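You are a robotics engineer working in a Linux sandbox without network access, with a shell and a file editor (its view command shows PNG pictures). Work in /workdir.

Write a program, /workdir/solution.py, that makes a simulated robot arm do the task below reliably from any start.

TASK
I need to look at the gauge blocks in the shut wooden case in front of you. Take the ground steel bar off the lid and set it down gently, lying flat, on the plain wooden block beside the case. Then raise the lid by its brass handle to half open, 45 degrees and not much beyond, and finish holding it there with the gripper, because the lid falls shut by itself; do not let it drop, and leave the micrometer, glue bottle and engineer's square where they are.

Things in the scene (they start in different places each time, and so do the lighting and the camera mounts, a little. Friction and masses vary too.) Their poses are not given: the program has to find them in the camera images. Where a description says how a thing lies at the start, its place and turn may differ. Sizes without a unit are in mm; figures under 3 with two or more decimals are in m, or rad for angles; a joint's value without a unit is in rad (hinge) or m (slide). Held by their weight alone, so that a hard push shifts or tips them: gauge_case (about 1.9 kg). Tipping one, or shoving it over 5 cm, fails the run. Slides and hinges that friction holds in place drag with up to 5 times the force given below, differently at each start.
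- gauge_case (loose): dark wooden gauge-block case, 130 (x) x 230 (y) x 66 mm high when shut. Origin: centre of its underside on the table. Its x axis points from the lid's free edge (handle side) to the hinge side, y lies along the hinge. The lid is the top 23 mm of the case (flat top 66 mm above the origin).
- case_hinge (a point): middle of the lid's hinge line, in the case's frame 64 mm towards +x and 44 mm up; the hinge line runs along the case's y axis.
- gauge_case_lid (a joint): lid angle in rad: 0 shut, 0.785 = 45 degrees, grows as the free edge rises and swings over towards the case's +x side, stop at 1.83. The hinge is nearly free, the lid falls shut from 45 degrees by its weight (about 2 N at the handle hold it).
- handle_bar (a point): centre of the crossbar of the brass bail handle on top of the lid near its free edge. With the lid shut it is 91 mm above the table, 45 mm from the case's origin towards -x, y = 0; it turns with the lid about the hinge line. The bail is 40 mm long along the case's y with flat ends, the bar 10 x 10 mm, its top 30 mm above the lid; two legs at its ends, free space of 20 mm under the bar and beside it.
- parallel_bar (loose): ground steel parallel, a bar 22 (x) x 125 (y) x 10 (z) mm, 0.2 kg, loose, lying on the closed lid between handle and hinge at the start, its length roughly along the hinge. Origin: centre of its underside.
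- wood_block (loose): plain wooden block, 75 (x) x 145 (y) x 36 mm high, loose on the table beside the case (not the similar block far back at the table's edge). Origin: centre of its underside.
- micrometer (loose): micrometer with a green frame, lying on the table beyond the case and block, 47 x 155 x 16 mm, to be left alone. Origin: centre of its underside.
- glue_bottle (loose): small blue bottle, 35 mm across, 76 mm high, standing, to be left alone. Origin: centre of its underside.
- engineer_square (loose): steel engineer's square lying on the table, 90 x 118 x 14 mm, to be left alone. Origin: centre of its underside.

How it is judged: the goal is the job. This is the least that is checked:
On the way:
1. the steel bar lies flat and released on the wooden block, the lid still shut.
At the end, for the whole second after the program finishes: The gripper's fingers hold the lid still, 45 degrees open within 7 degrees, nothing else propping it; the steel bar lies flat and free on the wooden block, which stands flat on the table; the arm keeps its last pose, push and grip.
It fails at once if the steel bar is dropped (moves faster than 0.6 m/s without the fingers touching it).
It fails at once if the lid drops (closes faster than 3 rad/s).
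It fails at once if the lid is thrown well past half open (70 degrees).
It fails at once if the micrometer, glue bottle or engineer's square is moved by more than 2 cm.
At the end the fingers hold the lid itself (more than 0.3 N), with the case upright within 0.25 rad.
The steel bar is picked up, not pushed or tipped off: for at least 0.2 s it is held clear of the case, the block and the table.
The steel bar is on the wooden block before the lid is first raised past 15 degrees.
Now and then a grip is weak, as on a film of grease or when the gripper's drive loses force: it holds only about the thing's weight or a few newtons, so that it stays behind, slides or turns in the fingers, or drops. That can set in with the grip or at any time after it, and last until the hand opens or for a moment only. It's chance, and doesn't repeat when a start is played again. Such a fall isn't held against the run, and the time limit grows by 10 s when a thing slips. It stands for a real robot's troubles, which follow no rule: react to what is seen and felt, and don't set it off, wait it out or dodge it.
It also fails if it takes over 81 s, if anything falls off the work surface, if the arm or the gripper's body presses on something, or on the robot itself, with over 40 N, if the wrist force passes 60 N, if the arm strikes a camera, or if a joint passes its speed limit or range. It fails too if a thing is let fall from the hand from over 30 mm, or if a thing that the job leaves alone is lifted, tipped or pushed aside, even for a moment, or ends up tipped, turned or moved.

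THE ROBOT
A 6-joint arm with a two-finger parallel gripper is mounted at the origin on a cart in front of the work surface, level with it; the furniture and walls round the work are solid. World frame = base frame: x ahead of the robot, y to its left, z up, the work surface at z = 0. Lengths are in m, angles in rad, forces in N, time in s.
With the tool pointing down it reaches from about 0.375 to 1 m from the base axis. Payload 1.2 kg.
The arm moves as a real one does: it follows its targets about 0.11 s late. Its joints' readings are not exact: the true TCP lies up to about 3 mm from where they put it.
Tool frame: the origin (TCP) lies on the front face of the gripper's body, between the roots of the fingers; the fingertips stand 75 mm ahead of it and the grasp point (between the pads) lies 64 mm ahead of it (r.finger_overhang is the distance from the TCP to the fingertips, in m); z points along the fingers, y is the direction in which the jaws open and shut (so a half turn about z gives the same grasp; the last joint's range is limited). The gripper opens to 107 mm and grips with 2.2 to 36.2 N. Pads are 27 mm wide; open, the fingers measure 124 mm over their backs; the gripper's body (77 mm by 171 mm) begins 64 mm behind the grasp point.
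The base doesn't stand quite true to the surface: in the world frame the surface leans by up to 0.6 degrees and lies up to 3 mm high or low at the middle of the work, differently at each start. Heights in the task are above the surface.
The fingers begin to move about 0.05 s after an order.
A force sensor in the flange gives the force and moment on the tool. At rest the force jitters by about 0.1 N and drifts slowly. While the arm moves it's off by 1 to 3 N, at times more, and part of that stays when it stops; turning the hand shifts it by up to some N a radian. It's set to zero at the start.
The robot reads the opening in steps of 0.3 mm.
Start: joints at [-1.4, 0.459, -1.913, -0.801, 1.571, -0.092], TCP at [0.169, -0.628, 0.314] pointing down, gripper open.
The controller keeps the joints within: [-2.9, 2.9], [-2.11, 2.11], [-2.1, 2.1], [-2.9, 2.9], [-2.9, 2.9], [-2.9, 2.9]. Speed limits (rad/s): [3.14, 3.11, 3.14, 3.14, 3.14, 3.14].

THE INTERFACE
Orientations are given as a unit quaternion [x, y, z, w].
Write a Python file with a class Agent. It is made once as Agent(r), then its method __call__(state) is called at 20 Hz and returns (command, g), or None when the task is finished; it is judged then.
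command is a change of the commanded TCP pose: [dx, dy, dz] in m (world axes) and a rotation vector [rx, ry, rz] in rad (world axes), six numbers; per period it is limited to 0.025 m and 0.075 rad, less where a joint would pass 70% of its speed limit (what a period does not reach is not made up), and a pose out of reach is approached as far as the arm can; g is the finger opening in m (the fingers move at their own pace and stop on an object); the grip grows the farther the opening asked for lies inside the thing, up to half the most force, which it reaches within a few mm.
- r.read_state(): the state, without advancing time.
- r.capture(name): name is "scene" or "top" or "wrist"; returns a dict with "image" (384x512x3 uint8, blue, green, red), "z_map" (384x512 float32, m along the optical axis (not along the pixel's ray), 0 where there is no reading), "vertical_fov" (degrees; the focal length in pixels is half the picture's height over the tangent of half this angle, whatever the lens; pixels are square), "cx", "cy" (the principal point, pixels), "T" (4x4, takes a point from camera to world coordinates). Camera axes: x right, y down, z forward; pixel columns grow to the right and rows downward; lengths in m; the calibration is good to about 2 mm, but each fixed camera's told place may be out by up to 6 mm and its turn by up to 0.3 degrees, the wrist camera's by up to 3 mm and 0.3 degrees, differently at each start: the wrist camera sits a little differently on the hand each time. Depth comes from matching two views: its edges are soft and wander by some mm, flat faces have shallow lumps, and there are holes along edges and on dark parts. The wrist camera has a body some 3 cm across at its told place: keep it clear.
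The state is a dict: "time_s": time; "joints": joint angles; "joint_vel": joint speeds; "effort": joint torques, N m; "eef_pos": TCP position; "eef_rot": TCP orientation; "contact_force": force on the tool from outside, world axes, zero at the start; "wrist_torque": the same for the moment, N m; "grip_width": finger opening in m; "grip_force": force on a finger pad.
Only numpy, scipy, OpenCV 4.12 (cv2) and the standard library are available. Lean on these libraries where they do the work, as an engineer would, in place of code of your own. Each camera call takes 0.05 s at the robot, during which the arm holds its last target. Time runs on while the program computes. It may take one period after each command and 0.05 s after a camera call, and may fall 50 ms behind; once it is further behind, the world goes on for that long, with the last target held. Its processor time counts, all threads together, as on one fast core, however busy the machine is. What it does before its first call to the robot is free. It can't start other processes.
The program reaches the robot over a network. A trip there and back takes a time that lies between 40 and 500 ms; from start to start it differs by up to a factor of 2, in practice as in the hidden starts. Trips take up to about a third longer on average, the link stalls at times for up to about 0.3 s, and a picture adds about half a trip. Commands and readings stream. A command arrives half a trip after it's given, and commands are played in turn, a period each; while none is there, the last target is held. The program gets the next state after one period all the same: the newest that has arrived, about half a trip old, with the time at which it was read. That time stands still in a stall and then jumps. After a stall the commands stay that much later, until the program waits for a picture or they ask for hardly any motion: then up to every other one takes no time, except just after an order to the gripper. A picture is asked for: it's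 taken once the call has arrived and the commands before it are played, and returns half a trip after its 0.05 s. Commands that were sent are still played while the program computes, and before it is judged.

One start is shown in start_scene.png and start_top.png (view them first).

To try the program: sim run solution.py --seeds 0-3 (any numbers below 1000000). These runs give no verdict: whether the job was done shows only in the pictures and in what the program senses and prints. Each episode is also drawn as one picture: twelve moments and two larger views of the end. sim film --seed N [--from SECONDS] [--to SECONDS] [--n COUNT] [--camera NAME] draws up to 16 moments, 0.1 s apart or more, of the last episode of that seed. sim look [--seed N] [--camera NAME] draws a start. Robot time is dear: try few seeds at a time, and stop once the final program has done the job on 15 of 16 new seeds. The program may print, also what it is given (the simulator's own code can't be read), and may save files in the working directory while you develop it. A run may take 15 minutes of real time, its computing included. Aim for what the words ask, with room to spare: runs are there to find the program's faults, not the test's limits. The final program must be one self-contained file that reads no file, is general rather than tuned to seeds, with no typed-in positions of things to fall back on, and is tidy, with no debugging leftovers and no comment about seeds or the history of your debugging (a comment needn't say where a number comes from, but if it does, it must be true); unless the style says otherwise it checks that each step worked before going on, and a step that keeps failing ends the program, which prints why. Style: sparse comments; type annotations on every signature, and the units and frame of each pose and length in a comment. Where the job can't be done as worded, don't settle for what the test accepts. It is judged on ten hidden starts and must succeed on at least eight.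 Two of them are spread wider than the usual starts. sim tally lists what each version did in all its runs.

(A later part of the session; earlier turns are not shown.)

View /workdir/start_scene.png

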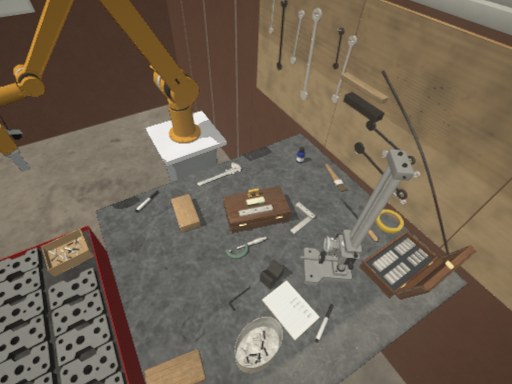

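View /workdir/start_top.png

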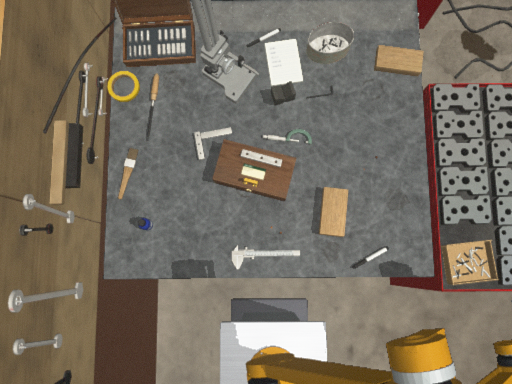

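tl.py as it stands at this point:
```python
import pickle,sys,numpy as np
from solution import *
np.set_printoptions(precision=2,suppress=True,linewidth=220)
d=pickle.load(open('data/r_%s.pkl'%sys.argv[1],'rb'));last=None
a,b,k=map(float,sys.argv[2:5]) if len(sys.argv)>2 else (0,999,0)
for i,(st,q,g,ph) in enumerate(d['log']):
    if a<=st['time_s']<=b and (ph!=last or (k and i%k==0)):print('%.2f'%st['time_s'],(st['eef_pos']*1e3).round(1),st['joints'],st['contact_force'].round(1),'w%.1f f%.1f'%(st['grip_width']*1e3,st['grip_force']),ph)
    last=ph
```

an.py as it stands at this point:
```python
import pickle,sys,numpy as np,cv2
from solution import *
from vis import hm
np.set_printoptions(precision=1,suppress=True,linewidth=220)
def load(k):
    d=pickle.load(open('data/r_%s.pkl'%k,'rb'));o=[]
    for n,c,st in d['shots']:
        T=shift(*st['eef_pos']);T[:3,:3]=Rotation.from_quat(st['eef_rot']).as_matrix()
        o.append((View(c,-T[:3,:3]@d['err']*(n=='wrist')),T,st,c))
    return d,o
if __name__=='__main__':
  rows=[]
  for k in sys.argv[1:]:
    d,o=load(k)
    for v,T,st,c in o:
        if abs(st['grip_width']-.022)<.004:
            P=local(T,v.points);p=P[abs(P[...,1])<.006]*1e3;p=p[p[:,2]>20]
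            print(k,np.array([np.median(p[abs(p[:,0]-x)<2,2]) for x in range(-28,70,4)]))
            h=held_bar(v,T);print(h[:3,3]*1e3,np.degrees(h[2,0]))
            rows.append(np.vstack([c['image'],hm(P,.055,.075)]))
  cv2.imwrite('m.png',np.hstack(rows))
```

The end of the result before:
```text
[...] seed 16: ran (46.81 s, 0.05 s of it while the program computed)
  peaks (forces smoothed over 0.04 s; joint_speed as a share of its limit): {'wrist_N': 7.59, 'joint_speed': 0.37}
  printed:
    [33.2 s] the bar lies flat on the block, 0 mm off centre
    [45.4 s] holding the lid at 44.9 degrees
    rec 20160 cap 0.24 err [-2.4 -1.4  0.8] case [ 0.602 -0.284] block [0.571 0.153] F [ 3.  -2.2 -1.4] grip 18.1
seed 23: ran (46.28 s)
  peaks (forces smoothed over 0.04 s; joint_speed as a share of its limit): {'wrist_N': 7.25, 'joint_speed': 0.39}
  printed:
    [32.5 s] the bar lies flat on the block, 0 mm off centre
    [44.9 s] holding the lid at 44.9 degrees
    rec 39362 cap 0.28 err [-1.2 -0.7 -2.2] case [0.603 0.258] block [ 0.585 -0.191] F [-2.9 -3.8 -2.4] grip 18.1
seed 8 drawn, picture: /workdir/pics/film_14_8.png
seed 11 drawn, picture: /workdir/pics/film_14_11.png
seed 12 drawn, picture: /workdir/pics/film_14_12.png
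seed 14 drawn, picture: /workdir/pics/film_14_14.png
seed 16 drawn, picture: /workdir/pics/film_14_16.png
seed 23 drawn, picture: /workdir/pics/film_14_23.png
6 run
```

```bash
cd /workdir; python3 tl.py 63049 20.5 23.5 2; echo; python3 tl.py 75158 18 21 2; echo; python3 tl.py 52759 18 30 5; echo; python3 tl.py 70605 29 60 0; echo; python3 tl.py 75158 41 60 4;python3 an.py 52759 2>/dev/null
```

View /workdir/pics/film_14_8.png

View /workdir/pics/film_14_14.png

```text
20.50 [583.9 292.8 142.5] [ 0.37  1.16 -0.93  2.63 -1.57 -1.58] [ 0.3 -0.2 -0.1] w42.0 f0.0 move_bar/pick_bar/grip/wait
20.51 [583.9 292.8 142.5] [ 0.37  1.16 -0.93  2.63 -1.57 -1.58] [ 0.1 -0.4 -0.3] w42.0 f0.0 move_bar/pick_bar/grip/wait
20.52 [583.9 292.8 142.5] [ 0.37  1.16 -0.93  2.63 -1.57 -1.58] [ 0.2 -0.4 -0.3] w42.0 f0.0 move_bar/pick_bar/grip/wait
20.70 [583.9 292.9 142.8] [ 0.37  1.16 -0.93  2.63 -1.57 -1.58] [ 0.2 -0.  -0.4] w42.0 f0.0 move_bar/pick_bar/grip/wait
20.80 [583.9 292.9 142.9] [ 0.37  1.16 -0.93  2.63 -1.57 -1.58] [ 0.2  0.2 -0.2] w42.0 f0.0 move_bar/pick_bar/grip/wait
20.95 [583.9 292.8 142.9] [ 0.37  1.16 -0.93  2.63 -1.57 -1.58] [ 0.1  0.2 -0.3] w38.6 f0.0 move_bar/pick_bar/grip/wait
21.04 [583.9 292.8 142.9] [ 0.37  1.16 -0.93  2.63 -1.57 -1.58] [ 0.1  0.2 -0.4] w22.5 f0.0 move_bar/pick_bar/grip/wait
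21.16 [583.9 292.8 142.9] [ 0.37  1.16 -0.93  2.63 -1.57 -1.58] [ 0.1  0.2 -0.4] w21.9 f18.1 move_bar/pick_bar/grip/wait
21.26 [583.9 292.8 142.9] [ 0.37  1.16 -0.93  2.63 -1.57 -1.58] [ 0.2  0.3 -0.5] w21.9 f11.8 move_bar/pick_bar/carry/straight/follow
21.33 [583.9 292.8 142.9] [ 0.37  1.16 -0.93  2.63 -1.57 -1.58] [ 0.5  0.3 -0.3] w21.9 f9.5 move_bar/pick_bar/carry/straight/follow
21.46 [583.9 292.8 142.9] [ 0.37  1.16 -0.93  2.63 -1.57 -1.58] [ 0.2  0.  -0.4] w21.9 f9.4 move_bar/pick_bar/carry/straight/follow
21.52 [583.9 292.8 142.9] [ 0.37  1.16 -0.93  2.63 -1.57 -1.58] [-0.1 -0.  -0.4] w21.9 f9.4 move_bar/pick_bar/carry/straight/follow
21.62 [583.9 292.8 142.9] [ 0.37  1.16 -0.93  2.63 -1.57 -1.58] [ 0.  -0.  -0.6] w21.9 f9.4 move_bar/pick_bar/carry/straight/follow
21.73 [583.9 292.8 143.1] [ 0.37  1.16 -0.93  2.63 -1.57 -1.58] [ 0.2  0.1 -1.1] w21.9 f9.4 move_bar/pick_bar/carry/straight/follow
21.82 [583.8 292.8 144.2] [ 0.37  1.16 -0.93  2.63 -1.57 -1.58] [ 0.6  0.7 -1.5] w21.9 f9.4 move_bar/pick_bar/carry/straight/follow
21.94 [583.8 292.8 148.4] [ 0.37  1.15 -0.93  2.64 -1.57 -1.58] [-0.2 -0.5 -0.7] w21.6 f9.4 move_bar/pick_bar/carry/straight/follow
22.02 [583.9 292.8 153.1] [ 0.37  1.15 -0.93  2.64 -1.57 -1.58] [ 0.7  1.  -0.3] w15.8 f0.0 move_bar/pick_bar/carry/straight/follow
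22.07 [584.  292.9 156.2] [ 0.37  1.14 -0.93  2.65 -1.57 -1.58] [ 0.6  0.1 -1. ] w14.7 f0.0 move_bar/pick_bar/carry/straight/follow
22.12 [584.  292.9 159.2] [ 0.37  1.14 -0.93  2.65 -1.57 -1.58] [-0.6 -0.6  0. ] w14.1 f0.0 move_bar/pick_bar/carry/release/wait
22.18 [584.  292.9 162.1] [ 0.37  1.13 -0.92  2.65 -1.57 -1.58] [ 0.2 -0.3 -0.5] w14.1 f0.0 move_bar/pick_bar/carry/release/wait
22.32 [584.  292.9 170.1] [ 0.37  1.13 -0.92  2.67 -1.57 -1.58] [ 0.3  0.2 -0.9] w14.1 f0.0 move_bar/pick_bar/carry/release/wait
22.47 [584.  292.9 177.6] [ 0.37  1.12 -0.92  2.68 -1.57 -1.58] [ 1.   0.5 -0.7] w14.1 f0.0 move_bar/pick_bar/carry/release/wait
22.55 [584.  292.9 180.8] [ 0.37  1.11 -0.92  2.68 -1.57 -1.58] [ 0.4  0.5 -0.8] w14.1 f0.0 move_bar/pick_bar/carry/release/wait
22.62 [584.1 292.9 182. ] [ 0.37  1.11 -0.92  2.68 -1.57 -1.58] [ 0.9  0.3 -0. ] w18.4 f0.0 move_bar/pick_bar/carry/release/wait
22.73 [584.  292.9 182.2] [ 0.37  1.11 -0.92  2.68 -1.57 -1.58] [ 0.4 -0.3 -0.1] w32.8 f0.0 move_bar/pick_bar/carry/release/wait
22.78 [584.  292.9 182.2] [ 0.37  1.11 -0.92  2.68 -1.57 -1.58] [ 0.5 -0.2 -0.5] w35.1 f0.0 move_bar/pick_bar/carry/straight/follow
22.83 [584.  292.9 182.2] [ 0.37  1.11 -0.92  2.68 -1.57 -1.58] [ 0.5 -0.2 -0.4] w35.7 f0.0 move_bar/pick_bar/carry/straight/follow
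22.94 [584.  292.9 182.2] [ 0.37  1.11 -0.92  2.68 -1.57 -1.58] [0.8 0.  0. ] w36.0 f0.0 move_bar/pick_bar/carry/straight/follow
23.06 [584.  292.9 182.2] [ 0.37  1.11 -0.92  2.68 -1.57 -1.58] [ 0.5  0.  -0.2] w36.0 f0.0 move_bar/pick_bar/carry/straight/follow
23.14 [584.  292.9 182.2] [ 0.37  1.11 -0.92  2.68 -1.57 -1.58] [0.7 0.  0.1] w36.0 f0.0 move_bar/pick_bar/carry/straight/follow
23.26 [584.  292.9 182.2] [ 0.37  1.11 -0.92  2.68 -1.57 -1.58] [ 0.7 -0.2 -0.3] w36.0 f0.0 move_bar/pick_bar/carry/straight/follow
23.29 [583.9 292.9 182.3] [ 0.37  1.11 -0.92  2.68 -1.57 -1.58] [ 0.5  0.2 -0.5] w36.0 f0.0 move_bar/search_bar/inspect/travel/follow
23.32 [583.9 292.8 182.4] [ 0.37  1.11 -0.92  2.68 -1.57 -1.58] [ 0.2 -0.2 -0.6] w36.0 f0.0 move_bar/search_bar/inspect/travel/follow
23.44 [583.8 292.8 184.2] [ 0.37  1.11 -0.92  2.69 -1.57 -1.58] [ 0.3  0.1 -0.5] w36.0 f0.0 move_bar/search_bar/inspect/travel/follow

18.02 [606.2  73.9 139.9] [ 0.02  1.07 -1.14  2.49 -1.56  2.34] [1.9 1.3 0.1] w42.0 f0.0 move_bar/pick_bar/approach/wait
18.10 [606.2  73.8 140.1] [ 0.02  1.07 -1.14  2.49 -1.56  2.34] [1.6 1.3 0. ] w42.0 f0.0 move_bar/pick_bar/approach/wait
18.15 [606.2  73.8 140.3] [ 0.02  1.07 -1.14  2.49 -1.56  2.34] [ 1.6  1.2 -0.3] w42.0 f0.0 move_bar/pick_bar/grip/wait
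18.22 [606.2  73.9 140.4] [ 0.02  1.07 -1.14  2.49 -1.56  2.34] [ 1.4  1.5 -0.2] w42.0 f0.0 move_bar/pick_bar/grip/wait
18.32 [606.2  73.9 140.5] [ 0.02  1.07 -1.14  2.49 -1.56  2.34] [ 2.   1.  -0.5] w42.0 f0.0 move_bar/pick_bar/grip/wait
18.42 [606.2  73.9 140.5] [ 0.02  1.07 -1.14  2.49 -1.56  2.34] [ 2.   1.2 -0.2] w42.0 f0.0 move_bar/pick_bar/grip/wait
18.48 [606.2  73.9 140.6] [ 0.02  1.07 -1.14  2.49 -1.56  2.34] [ 1.8  1.2 -0.5] w42.0 f0.0 move_bar/pick_bar/grip/wait
18.54 [606.2  73.9 140.6] [ 0.02  1.07 -1.14  2.49 -1.56  2.34] [1.9 1.1 0.3] w39.7 f0.0 move_bar/pick_bar/grip/wait
18.73 [606.2  73.9 140.6] [ 0.02  1.07 -1.14  2.49 -1.56  2.34] [ 1.9  1.4 -0.2] w21.9 f18.1 move_bar/pick_bar/grip/wait
18.80 [606.2  73.9 140.6] [ 0.02  1.07 -1.14  2.49 -1.56  2.34] [ 1.8  1.2 -0.6] w21.9 f18.1 move_bar/pick_bar/grip/wait
18.85 [606.2  73.9 140.6] [ 0.02  1.07 -1.14  2.49 -1.56  2.34] [ 2.   1.2 -0.5] w21.9 f15.5 move_bar/pick_bar/carry/straight/follow
18.89 [606.2  73.9 140.6] [ 0.02  1.07 -1.14  2.49 -1.56  2.34] [ 2.   1.3 -0.1] w21.9 f13.7 move_bar/pick_bar/carry/straight/follow
19.03 [606.2  73.8 140.6] [ 0.02  1.07 -1.14  2.49 -1.56  2.34] [ 1.8  1.3 -0.5] w21.9 f13.3 move_bar/pick_bar/carry/straight/follow
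19.12 [606.2  73.9 140.6] [ 0.02  1.07 -1.14  2.49 -1.56  2.34] [ 1.9  1.4 -0.3] w21.9 f13.3 move_bar/pick_bar/carry/straight/follow
19.17 [606.2  73.9 140.6] [ 0.02  1.07 -1.14  2.49 -1.56  2.34] [ 1.9  1.3 -0.4] w21.9 f13.3 move_bar/pick_bar/carry/straight/follow
19.33 [606.1  73.9 141.3] [ 0.02  1.07 -1.14  2.49 -1.56  2.34] [ 1.8  1.5 -1.7] w21.9 f13.3 move_bar/pick_bar/carry/straight/follow
19.43 [605.9  73.8 143.8] [ 0.02  1.07 -1.14  2.5  -1.56  2.34] [ 2.   1.9 -1.8] w21.9 f13.3 move_bar/pick_bar/carry/straight/follow
19.49 [605.8  73.8 146.1] [ 0.02  1.07 -1.14  2.5  -1.56  2.34] [ 1.5  1.6 -0.8] w21.6 f13.3 move_bar/pick_bar/carry/straight/follow
19.62 [606.1  73.8 153.4] [ 0.02  1.06 -1.13  2.51 -1.56  2.34] [ 1.5  1.1 -0.1] w14.7 f0.0 move_bar/pick_bar/carry/straight/follow
19.66 [606.1  73.8 155.3] [ 0.02  1.06 -1.13  2.51 -1.56  2.34] [ 1.5  1.6 -0.1] w14.4 f0.0 move_bar/pick_bar/carry/straight/follow
19.71 [606.1  73.8 158.1] [ 0.02  1.05 -1.13  2.52 -1.56  2.34] [0.8 0.5 0.2] w14.1 f0.0 move_bar/pick_bar/carry/release/wait
19.83 [606.2  73.8 165.3] [ 0.02  1.04 -1.13  2.53 -1.56  2.34] [ 1.4  0.9 -0.2] w14.1 f0.0 move_bar/pick_bar/carry/release/wait
19.92 [606.2  73.8 170. ] [ 0.02  1.04 -1.13  2.53 -1.56  2.34] [1.7 1.1 0.4] w14.1 f0.0 move_bar/pick_bar/carry/release/wait
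20.02 [606.3  73.8 175. ] [ 0.02  1.03 -1.13  2.54 -1.56  2.34] [1.3 0.9 0.3] w14.1 f0.0 move_bar/pick_bar/carry/release/wait
20.12 [606.4  73.8 176.8] [ 0.02  1.03 -1.13  2.54 -1.56  2.34] [ 1.6  1.6 -0.2] w19.9 f0.0 move_bar/pick_bar/carry/release/wait
20.23 [606.3  73.8 176.9] [ 0.02  1.03 -1.13  2.54 -1.56  2.34] [ 1.5  1.6 -0.6] w33.4 f0.0 move_bar/pick_bar/carry/straight/follow
20.30 [606.3  73.8 176.9] [ 0.02  1.03 -1.13  2.54 -1.56  2.34] [ 1.5  1.8 -0.7] w35.4 f0.0 move_bar/pick_bar/carry/straight/follow
20.41 [606.3  73.8 176.9] [ 0.02  1.03 -1.13  2.54 -1.56  2.34] [ 1.6  1.3 -0.6] w36.0 f0.0 move_bar/pick_bar/carry/straight/follow
20.53 [606.3  73.8 176.9] [ 0.02  1.03 -1.13  2.54 -1.56  2.34] [ 1.6  1.7 -0.5] w36.0 f0.0 move_bar/pick_bar/carry/straight/follow
20.63 [606.2  73.8 177. ] [ 0.02  1.03 -1.13  2.54 -1.56  2.34] [ 1.6  1.5 -0.8] w36.0 f0.0 move_bar/pick_bar/carry/straight/follow
20.69 [606.2  73.8 177.1] [ 0.02  1.03 -1.13  2.55 -1.56  2.34] [ 1.2  1.8 -0.7] w36.0 f0.0 move_bar/search_bar/inspect/travel/follow
20.82 [606.1  73.8 179.4] [ 0.02  1.03 -1.13  2.55 -1.56  2.34] [ 0.9  1.6 -0.2] w36.0 f0.0 move_bar/search_bar/inspect/travel/follow
20.92 [606.2  73.8 183.3] [ 0.02  1.02 -1.13  2.56 -1.56  2.34] [ 0.9  1.6 -0.2] w36.0 f0.0 move_bar/search_bar/inspect/travel/follow

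18.32 [487.  -78.8 142.4] [-0.28  0.9  -1.57  2.23 -1.56 -1.53] [-0.2 -0.2 -0.1] w42.0 f0.0 move_bar/pick_bar/approach/wait
18.42 [487.  -78.8 142.6] [-0.28  0.9  -1.57  2.23 -1.56 -1.53] [-0.1  0.1  0.1] w42.0 f0.0 move_bar/pick_bar/grip/wait
18.57 [487.  -78.8 142.9] [-0.28  0.9  -1.57  2.23 -1.56 -1.53] [ 0.1  0.3 -0.2] w42.0 f0.0 move_bar/pick_bar/grip/wait
18.82 [487.1 -78.8 143. ] [-0.28  0.9  -1.57  2.23 -1.56 -1.53] [ 0.4  0.1 -0.2] w29.1 f0.0 move_bar/pick_bar/grip/wait
18.97 [487.  -78.8 143. ] [-0.28  0.9  -1.57  2.23 -1.56 -1.53] [ 0.4 -0.4 -0.4] w21.9 f18.1 move_bar/pick_bar/carry/straight/follow
19.07 [487.  -78.8 143. ] [-0.28  0.9  -1.57  2.23 -1.56 -1.53] [ 0.5  0.1 -0.4] w21.9 f18.1 move_bar/pick_bar/carry/straight/follow
19.30 [487.  -78.8 143. ] [-0.28  0.9  -1.57  2.23 -1.56 -1.53] [ 0.6 -0.2 -0.3] w21.9 f18.1 move_bar/pick_bar/carry/straight/follow
19.56 [486.9 -78.8 144. ] [-0.28  0.9  -1.57  2.23 -1.56 -1.53] [ 0.1 -0.2 -1.8] w21.9 f18.1 move_bar/pick_bar/carry/straight/follow
19.81 [486.8 -78.7 154.9] [-0.28  0.89 -1.57  2.25 -1.56 -1.53] [-0.4  0.9 -2.6] w21.9 f18.1 move_bar/pick_bar/carry/straight/follow
20.07 [487.1 -78.8 170.6] [-0.28  0.86 -1.56  2.28 -1.56 -1.53] [ 0.1  1.1 -1.8] w21.9 f18.1 move_bar/pick_bar/carry/straight/follow
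20.23 [487.1 -78.8 179.2] [-0.28  0.85 -1.56  2.29 -1.56 -1.53] [ 0.4  0.  -2. ] w21.9 f18.1 move_bar/place_bar/carry/travel/follow
20.28 [487.1 -78.8 182.3] [-0.28  0.85 -1.56  2.3  -1.56 -1.53] [-0.3 -0.1 -2. ] w21.9 f18.1 move_bar/place_bar/carry/travel/follow
20.57 [487.1 -78.9 189.5] [-0.28  0.84 -1.56  2.31 -1.56 -1.53] [-0.2  0.4 -1.6] w21.9 f18.1 move_bar/place_bar/carry/travel/follow
20.82 [487.5 -77.9 189.7] [-0.28  0.84 -1.56  2.31 -1.56 -1.53] [-0.5  0.2 -1.8] w21.9 f18.1 move_bar/place_bar/carry/travel/follow
21.03 [494.  -57.3 190.2] [-0.23  0.84 -1.55  2.32 -1.56 -1.53] [ 0.2 -0.5 -2.3] w21.9 f18.1 move_bar/place_bar/carry/travel/follow
21.32 [507.    3.7 189.9] [-0.11  0.85 -1.51  2.34 -1.56 -1.52] [ 0.1 -0.8 -2.1] w21.9 f18.1 move_bar/place_bar/carry/travel/follow
21.57 [512.   56.6 189.9] [-0.    0.86 -1.48  2.36 -1.56 -1.51] [-0.  -0.5 -3.3] w21.9 f18.1 move_bar/place_bar/carry/travel/follow
21.82 [511.3 111.4 189.8] [ 0.1   0.88 -1.46  2.37 -1.56 -1.5 ] [ 1.5  0.9 -2. ] w21.9 f18.1 move_bar/place_bar/carry/travel/follow
22.07 [504.7 165.7 189.9] [ 0.21  0.89 -1.43  2.39 -1.56 -1.49] [ 0.8 -0.4 -2.5] w21.9 f18.1 move_bar/place_bar/carry/travel/follow
22.27 [494.7 210.3 189.8] [ 0.29  0.9  -1.4   2.4  -1.56 -1.48] [-0.  -0.5 -1.5] w21.9 f18.1 move_bar/place_bar/carry/straight/follow
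22.32 [492.3 219.1 189.8] [ 0.31  0.9  -1.4   2.41 -1.56 -1.48] [ 0.9 -0.2 -1.6] w21.9 f18.1 move_bar/place_bar/carry/straight/follow
22.54 [477.9 261.6 189.8] [ 0.39  0.91 -1.38  2.42 -1.56 -1.47] [ 1.1  0.9 -2. ] w21.9 f18.1 move_bar/place_bar/carry/straight/follow
22.81 [472.6 274.8 189.4] [ 0.42  0.91 -1.37  2.43 -1.56 -1.47] [ 0.4  0.8 -1.3] w21.9 f18.1 move_bar/place_bar/carry/straight/follow
23.07 [473.1 274.8 176.2] [ 0.42  0.93 -1.37  2.4  -1.56 -1.47] [-1.   0.5 -1.9] w21.9 f18.1 move_bar/place_bar/carry/straight/follow
23.12 [473.  274.8 171.4] [ 0.42  0.94 -1.38  2.4  -1.56 -1.47] [-0.4  0.9 -0.8] w21.9 f18.1 move_bar/place_bar/carry/look/wait
23.32 [472.7 274.6 153.1] [ 0.42  0.96 -1.38  2.37 -1.56 -1.47] [-0.3 -0.9 -1.1] w21.9 f11.9 move_bar/place_bar/carry/look/wait
23.43 [472.6 274.6 147.8] [ 0.42  0.97 -1.38  2.36 -1.56 -1.47] [-0.6 -0.2 -1.9] w19.3 f23.5 move_bar/place_bar/carry/approach/straight/follow
24.00 [472.7 274.7 145.9] [ 0.42  0.97 -1.38  2.36 -1.56 -1.47] [ 0.1  0.  -1.5] w19.3 f23.1 move_bar/place_bar/carry/approach/straight/follow
24.24 [472.7 274.8 145.8] [ 0.42  0.97 -1.38  2.36 -1.56 -1.47] [ 0.4  0.2 -1.8] w19.3 f23.1 move_bar/place_bar/carry/approach/straight/follow
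24.48 [472.8 274.8 140.6] [ 0.42  0.98 -1.38  2.35 -1.56 -1.47] [-0.1  0.8 -1.4] w19.3 f23.1 move_bar/place_bar/carry/approach/straight/follow
24.57 [472.8 274.3 135.9] [ 0.42  0.98 -1.38  2.34 -1.56 -1.47] [ 0.2  0.8 -1.1] w19.3 f23.1 move_bar/place_bar/carry/approach/wait
24.74 [473.1 273.2 126.9] [ 0.42  1.   -1.38  2.33 -1.56 -1.47] [-0.1  0.5 -1.6] w19.3 f23.1 move_bar/place_bar/carry/approach/wait
24.90 [473.2 272.8 123.1] [ 0.41  1.   -1.39  2.32 -1.56 -1.47] [ 0.1  0.7 -0.9] w19.3 f23.1 move_bar/place_bar/carry/touch_down
25.00 [473.3 272.8 122.9] [ 0.41  1.   -1.39  2.32 -1.56 -1.47] [ 0.1  0.7 -0.8] w19.3 f23.1 move_bar/place_bar/carry/touch_down
25.18 [473.3 272.8 122.9] [ 0.41  1.   -1.39  2.32 -1.56 -1.47] [-0.   0.7 -1.1] w19.3 f23.1 move_bar/place_bar/carry/touch_down
25.38 [473.4 272.8 122.8] [ 0.41  1.   -1.39  2.32 -1.56 -1.47] [-0.4  0.5 -1.4] w19.3 f23.1 move_bar/place_bar/carry/touch_down
25.73 [473.4 272.8 121.6] [ 0.41  1.   -1.39  2.32 -1.56 -1.47] [-0.6  0.5 -1.6] w19.3 f23.1 move_bar/place_bar/carry/touch_down
25.97 [473.4 272.8 121.2] [ 0.41  1.01 -1.39  2.32 -1.56 -1.47] [-0.5  0.4 -1.7] w19.3 f23.1 move_bar/place_bar/carry/touch_down
26.25 [473.3 272.8 120.2] [ 0.41  1.01 -1.39  2.32 -1.56 -1.47] [ 0.1  0.5 -1.3] w19.3 f23.1 move_bar/place_bar/carry/touch_down
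26.44 [473.3 272.8 119.8] [ 0.41  1.01 -1.39  2.32 -1.56 -1.47] [ 0.2  0.  -1.5] w19.3 f23.1 move_bar/place_bar/carry/touch_down
26.73 [473.3 272.8 118.7] [ 0.41  1.01 -1.39  2.32 -1.56 -1.47] [1.  0.1 1.5] w19.3 f24.4 move_bar/place_bar/carry/touch_down
26.97 [473.3 272.8 118.7] [ 0.41  1.01 -1.39  2.32 -1.56 -1.47] [1.  0.3 3.6] w19.3 f25.4 move_bar/place_bar/carry/touch_down
27.07 [473.3 272.8 118.7] [ 0.41  1.01 -1.39  2.32 -1.56 -1.47] [1.3 0.7 6.9] w19.3 f26.9 move_bar/place_bar/release/wait
27.24 [473.3 272.8 118.7] [ 0.41  1.01 -1.39  2.32 -1.56 -1.47] [1.3 0.5 8. ] w19.3 f27.5 move_bar/place_bar/release/wait
27.49 [473.1 272.7 118.7] [ 0.41  1.01 -1.39  2.32 -1.56 -1.47] [-0.8 -0.3  5.1] w27.6 f2.6 move_bar/place_bar/release/wait
27.60 [473.1 272.7 118.8] [ 0.41  1.01 -1.39  2.32 -1.56 -1.47] [-0.7 -0.3  5.3] w38.6 f2.9 move_bar/place_bar/straight/follow
27.75 [473.1 272.7 118.7] [ 0.41  1.01 -1.39  2.32 -1.56 -1.47] [-1.1 -0.5  5.6] w40.0 f2.9 move_bar/place_bar/straight/follow
27.98 [473.1 272.7 118.8] [ 0.41  1.01 -1.39  2.32 -1.56 -1.47] [-0.7 -0.4  5.1] w40.0 f2.7 move_bar/place_bar/straight/follow
28.24 [472.9 272.5 130.3] [ 0.41  0.99 -1.39  2.33 -1.56 -1.47] [-0.2  0.6 -1.4] w40.0 f0.0 move_bar/place_bar/straight/follow
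28.50 [473.1 274.  166.9] [ 0.42  0.94 -1.38  2.39 -1.56 -1.47] [ 0.1  0.6 -0.7] w40.0 f0.0 move_bar/inspect/travel/follow
28.74 [472.9 274.9 188.3] [ 0.42  0.91 -1.37  2.42 -1.56 -1.47] [ 0.2  0.5 -0.8] w40.0 f0.0 move_bar/inspect/travel/follow
28.83 [472.7 275.  189.4] [ 0.42  0.91 -1.37  2.43 -1.56 -1.47] [ 0.5 -0.2 -1. ] w47.2 f0.0 move_bar/inspect/travel/follow
29.20 [463.4 289.2 201.1] [ 0.45  0.9  -1.37  2.44 -1.56 -1.49] [0.5 0.2 0.2] w106.0 f0.0 move_bar/inspect/look/wait
29.25 [462.6 290.2 201.9] [ 0.45  0.9  -1.37  2.44 -1.56 -1.5 ] [ 0.1 -0.7 -1. ] w106.6 f0.0 move_bar/inspect/look/wait
29.50 [436.4 323.6 230.6] [ 0.53  0.86 -1.36  2.49 -1.56 -1.57] [-0.5  0.5  0.7] w106.8 f0.0 raise_lid/inspect/travel/follow

29.08 [618.  125.5 221.6] [ 0.11  1.02 -1.02  2.67 -1.56 -0.24] [-0.1  2.3  0.4] w106.8 f0.0 raise_lid/inspect/travel/follow
36.62 [ 618.9 -193.6  321.4] [-0.4   0.44 -1.91 -0.78  1.57  1.72] [-0.4  0.8 -1.4] w106.8 f0.0 raise_lid/inspect/look/wait
36.91 [ 608.7 -189.7  365. ] [-0.4   0.37 -1.89 -0.71  1.57  1.72] [-0.4  0.4  0.9] w106.8 f0.0 raise_lid/grasp_handle/travel/follow
43.67 [ 453.7 -180.6  205.1] [-0.49  0.58 -1.85  1.68 -1.54  0.04] [0.8 1.4 0.7] w61.9 f0.0 raise_lid/grasp_handle/approach/straight/follow
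44.71 [ 499.8 -207.   150.8] [-0.49  0.67 -1.85  1.39 -1.53  0.04] [ 0.7  1.3 -0.2] w61.9 f0.0 raise_lid/grasp_handle/approach/wait
44.99 [ 499.7 -207.   139.4] [-0.49  0.69 -1.85  1.37 -1.53  0.04] [ 1.3  1.2 -0.5] w61.9 f0.0 raise_lid/grasp_handle/grip/wait
45.62 [ 499.4 -207.5  139.1] [-0.49  0.69 -1.85  1.37 -1.53  0.04] [ 0.2  0.2 -1.1] w39.7 f18.2 raise_lid/grasp_handle/relax/straight/follow
46.02 [ 499.4 -207.5  139.1] [-0.49  0.69 -1.85  1.37 -1.53  0.04] [ 0.1 -0.1 -1.1] w39.7 f18.2 raise_lid/swing/follow
48.82 [ 582.1 -259.   218.3] [-0.51  1.   -1.03  2.6  -1.57  0.04] [ 0.1 -0.7 -4.9] w39.7 f18.1 raise_lid/measure_lid/wait
49.11 [ 591.  -264.5  221.3] [-0.51  1.05 -0.94  2.7  -1.58  0.04] [-0.5  0.4 -2.7] w39.7 f18.1 raise_lid/relax/straight/follow
49.90 [ 591.7 -264.9  222.4] [-0.51  1.05 -0.93  2.71 -1.58  0.04] [  3.1   2.1 -10.3] w39.7 f18.1 raise_lid/measure_lid/wait
50.17 [ 591.8 -265.1  222.3] [-0.51  1.05 -0.93  2.71 -1.58  0.04] [ 2.7  1.5 -9.7] w39.7 f18.1 

41.17 [538.9 156.  140. ] [ 0.31  0.92 -1.47  2.01 -1.02  1.03] [ 0.3  3.3 -0.3] w39.7 f18.1 raise_lid/grasp_handle/relax/straight/follow
41.36 [538.8 156.  140. ] [ 0.31  0.92 -1.47  2.01 -1.02  1.03] [ 0.2  3.3 -0.2] w39.7 f18.1 raise_lid/grasp_handle/relax/straight/follow
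41.53 [538.8 156.  140.1] [ 0.31  0.92 -1.47  2.01 -1.02  1.03] [0.6 3.4 0.2] w39.7 f18.1 raise_lid/grasp_handle/relax/straight/follow
41.58 [538.8 156.  140. ] [ 0.31  0.92 -1.47  2.01 -1.02  1.03] [0.3 3.5 0.2] w39.7 f18.1 raise_lid/swing/follow
41.76 [538.8 156.  140. ] [ 0.31  0.92 -1.47  2.01 -1.02  1.03] [0.8 3.5 0.2] w39.7 f18.1 raise_lid/swing/follow
41.92 [538.8 156.  140.1] [ 0.31  0.92 -1.47  2.01 -1.02  1.03] [ 1.3  3.2 -0.8] w39.7 f18.1 raise_lid/swing/follow
42.13 [539.4 155.4 141. ] [ 0.3   0.92 -1.47  2.02 -1.03  1.03] [ 1.2  3.2 -3. ] w39.7 f18.1 raise_lid/swing/follow
42.36 [543.8 150.8 149.7] [ 0.28  0.91 -1.45  2.08 -1.09  1.02] [ 1.   2.9 -2.7] w39.7 f18.1 raise_lid/swing/follow
42.56 [548.8 145.5 158.6] [ 0.26  0.91 -1.42  2.13 -1.15  1.01] [ 0.8  3.3 -3.2] w39.7 f18.1 raise_lid/swing/follow
42.76 [554.2 139.7 167. ] [ 0.23  0.91 -1.39  2.19 -1.21  1.  ] [ 0.1  3.2 -3.8] w39.7 f18.1 raise_lid/swing/follow
42.94 [559.7 133.8 174.9] [ 0.2   0.91 -1.36  2.24 -1.27  0.98] [ 0.8  2.2 -5.2] w39.7 f18.1 raise_lid/swing/follow
43.15 [566.3 126.8 182.7] [ 0.17  0.91 -1.32  2.31 -1.33  0.96] [ 1.6  1.6 -7.5] w39.7 f18.1 raise_lid/swing/follow
43.34 [572.6 120.1 189.1] [ 0.15  0.92 -1.29  2.36 -1.39  0.94] [ 1.1  1.9 -5.5] w39.7 f18.1 raise_lid/swing/follow
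43.57 [579.9 112.4 195.6] [ 0.12  0.94 -1.24  2.43 -1.45  0.92] [ 0.4  1.2 -6.3] w39.7 f18.1 raise_lid/swing/follow
43.77 [587.1 104.8 201. ] [ 0.09  0.96 -1.2   2.5  -1.51  0.9 ] [ 0.6  1.2 -6.1] w39.7 f18.1 raise_lid/swing/follow
43.90 [591.9  99.7 204.1] [ 0.07  0.97 -1.17  2.54 -1.54  0.88] [ 0.   0.6 -7.2] w39.7 f18.1 raise_lid/swing/follow
44.16 [601.8  89.2 209.5] [ 0.04  1.   -1.11  2.63 -1.61  0.85] [-0.   0.8 -7.4] w39.7 f18.1 raise_lid/swing/follow
44.31 [607.6  83.  211.9] [ 0.02  1.02 -1.07  2.68 -1.64  0.83] [-0.3  0.  -5. ] w39.7 f18.1 raise_lid/measure_lid/wait
44.36 [609.5  81.  212.6] [ 0.01  1.03 -1.05  2.7  -1.66  0.82] [-0.6  0.6 -6. ] w39.7 f18.1 raise_lid/measure_lid/wait
44.56 [614.4  75.8 214.2] [-0.    1.05 -1.02  2.75 -1.68  0.8 ] [-1.3  0.6 -4. ] w39.7 f18.1 raise_lid/measure_lid/wait
44.58 [614.7  75.5 214.3] [-0.    1.05 -1.02  2.75 -1.69  0.8 ] [-1.5  0.4 -4.1] w39.7 f18.1 raise_lid/relax/straight/follow
45.25 [615.4  75.5 214.8] [-0.    1.05 -1.02  2.75 -1.69  0.8 ] [  1.    0.3 -10.5] w39.7 f18.1 raise_lid/relax/straight/follow
45.44 [615.4  75.5 214.8] [-0.    1.05 -1.02  2.75 -1.69  0.8 ] [  1.3   0.1 -10.7] w39.7 f18.1 raise_lid/relax/straight/follow
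45.54 [615.4  75.5 214.8] [-0.    1.05 -1.02  2.75 -1.69  0.8 ] [  1.    0.3 -11.1] w39.7 f18.1 raise_lid/measure_lid/wait
45.65 [615.4  75.5 214.8] [-0.    1.05 -1.02  2.75 -1.69  0.8 ] [  1.    0.2 -10.6] w39.7 f18.1 raise_lid/measure_lid/wait
45.85 [615.4  75.5 214.8] [-0.    1.05 -1.02  2.75 -1.69  0.8 ] [  1.4   0.2 -11. ] w39.7 f18.1 
52759 [ 73.1  73.2  73.1  73.2  73.1  73.2  73.8  73.7  73.1  73.   73.   72.9  72.8  73.1  72.9  72.8  73.2  73.8  73.6  73.4  72.9  72.9  73.8 109.6 109.6]
[-2.   0.  73.1] -0.18827790109967754
```

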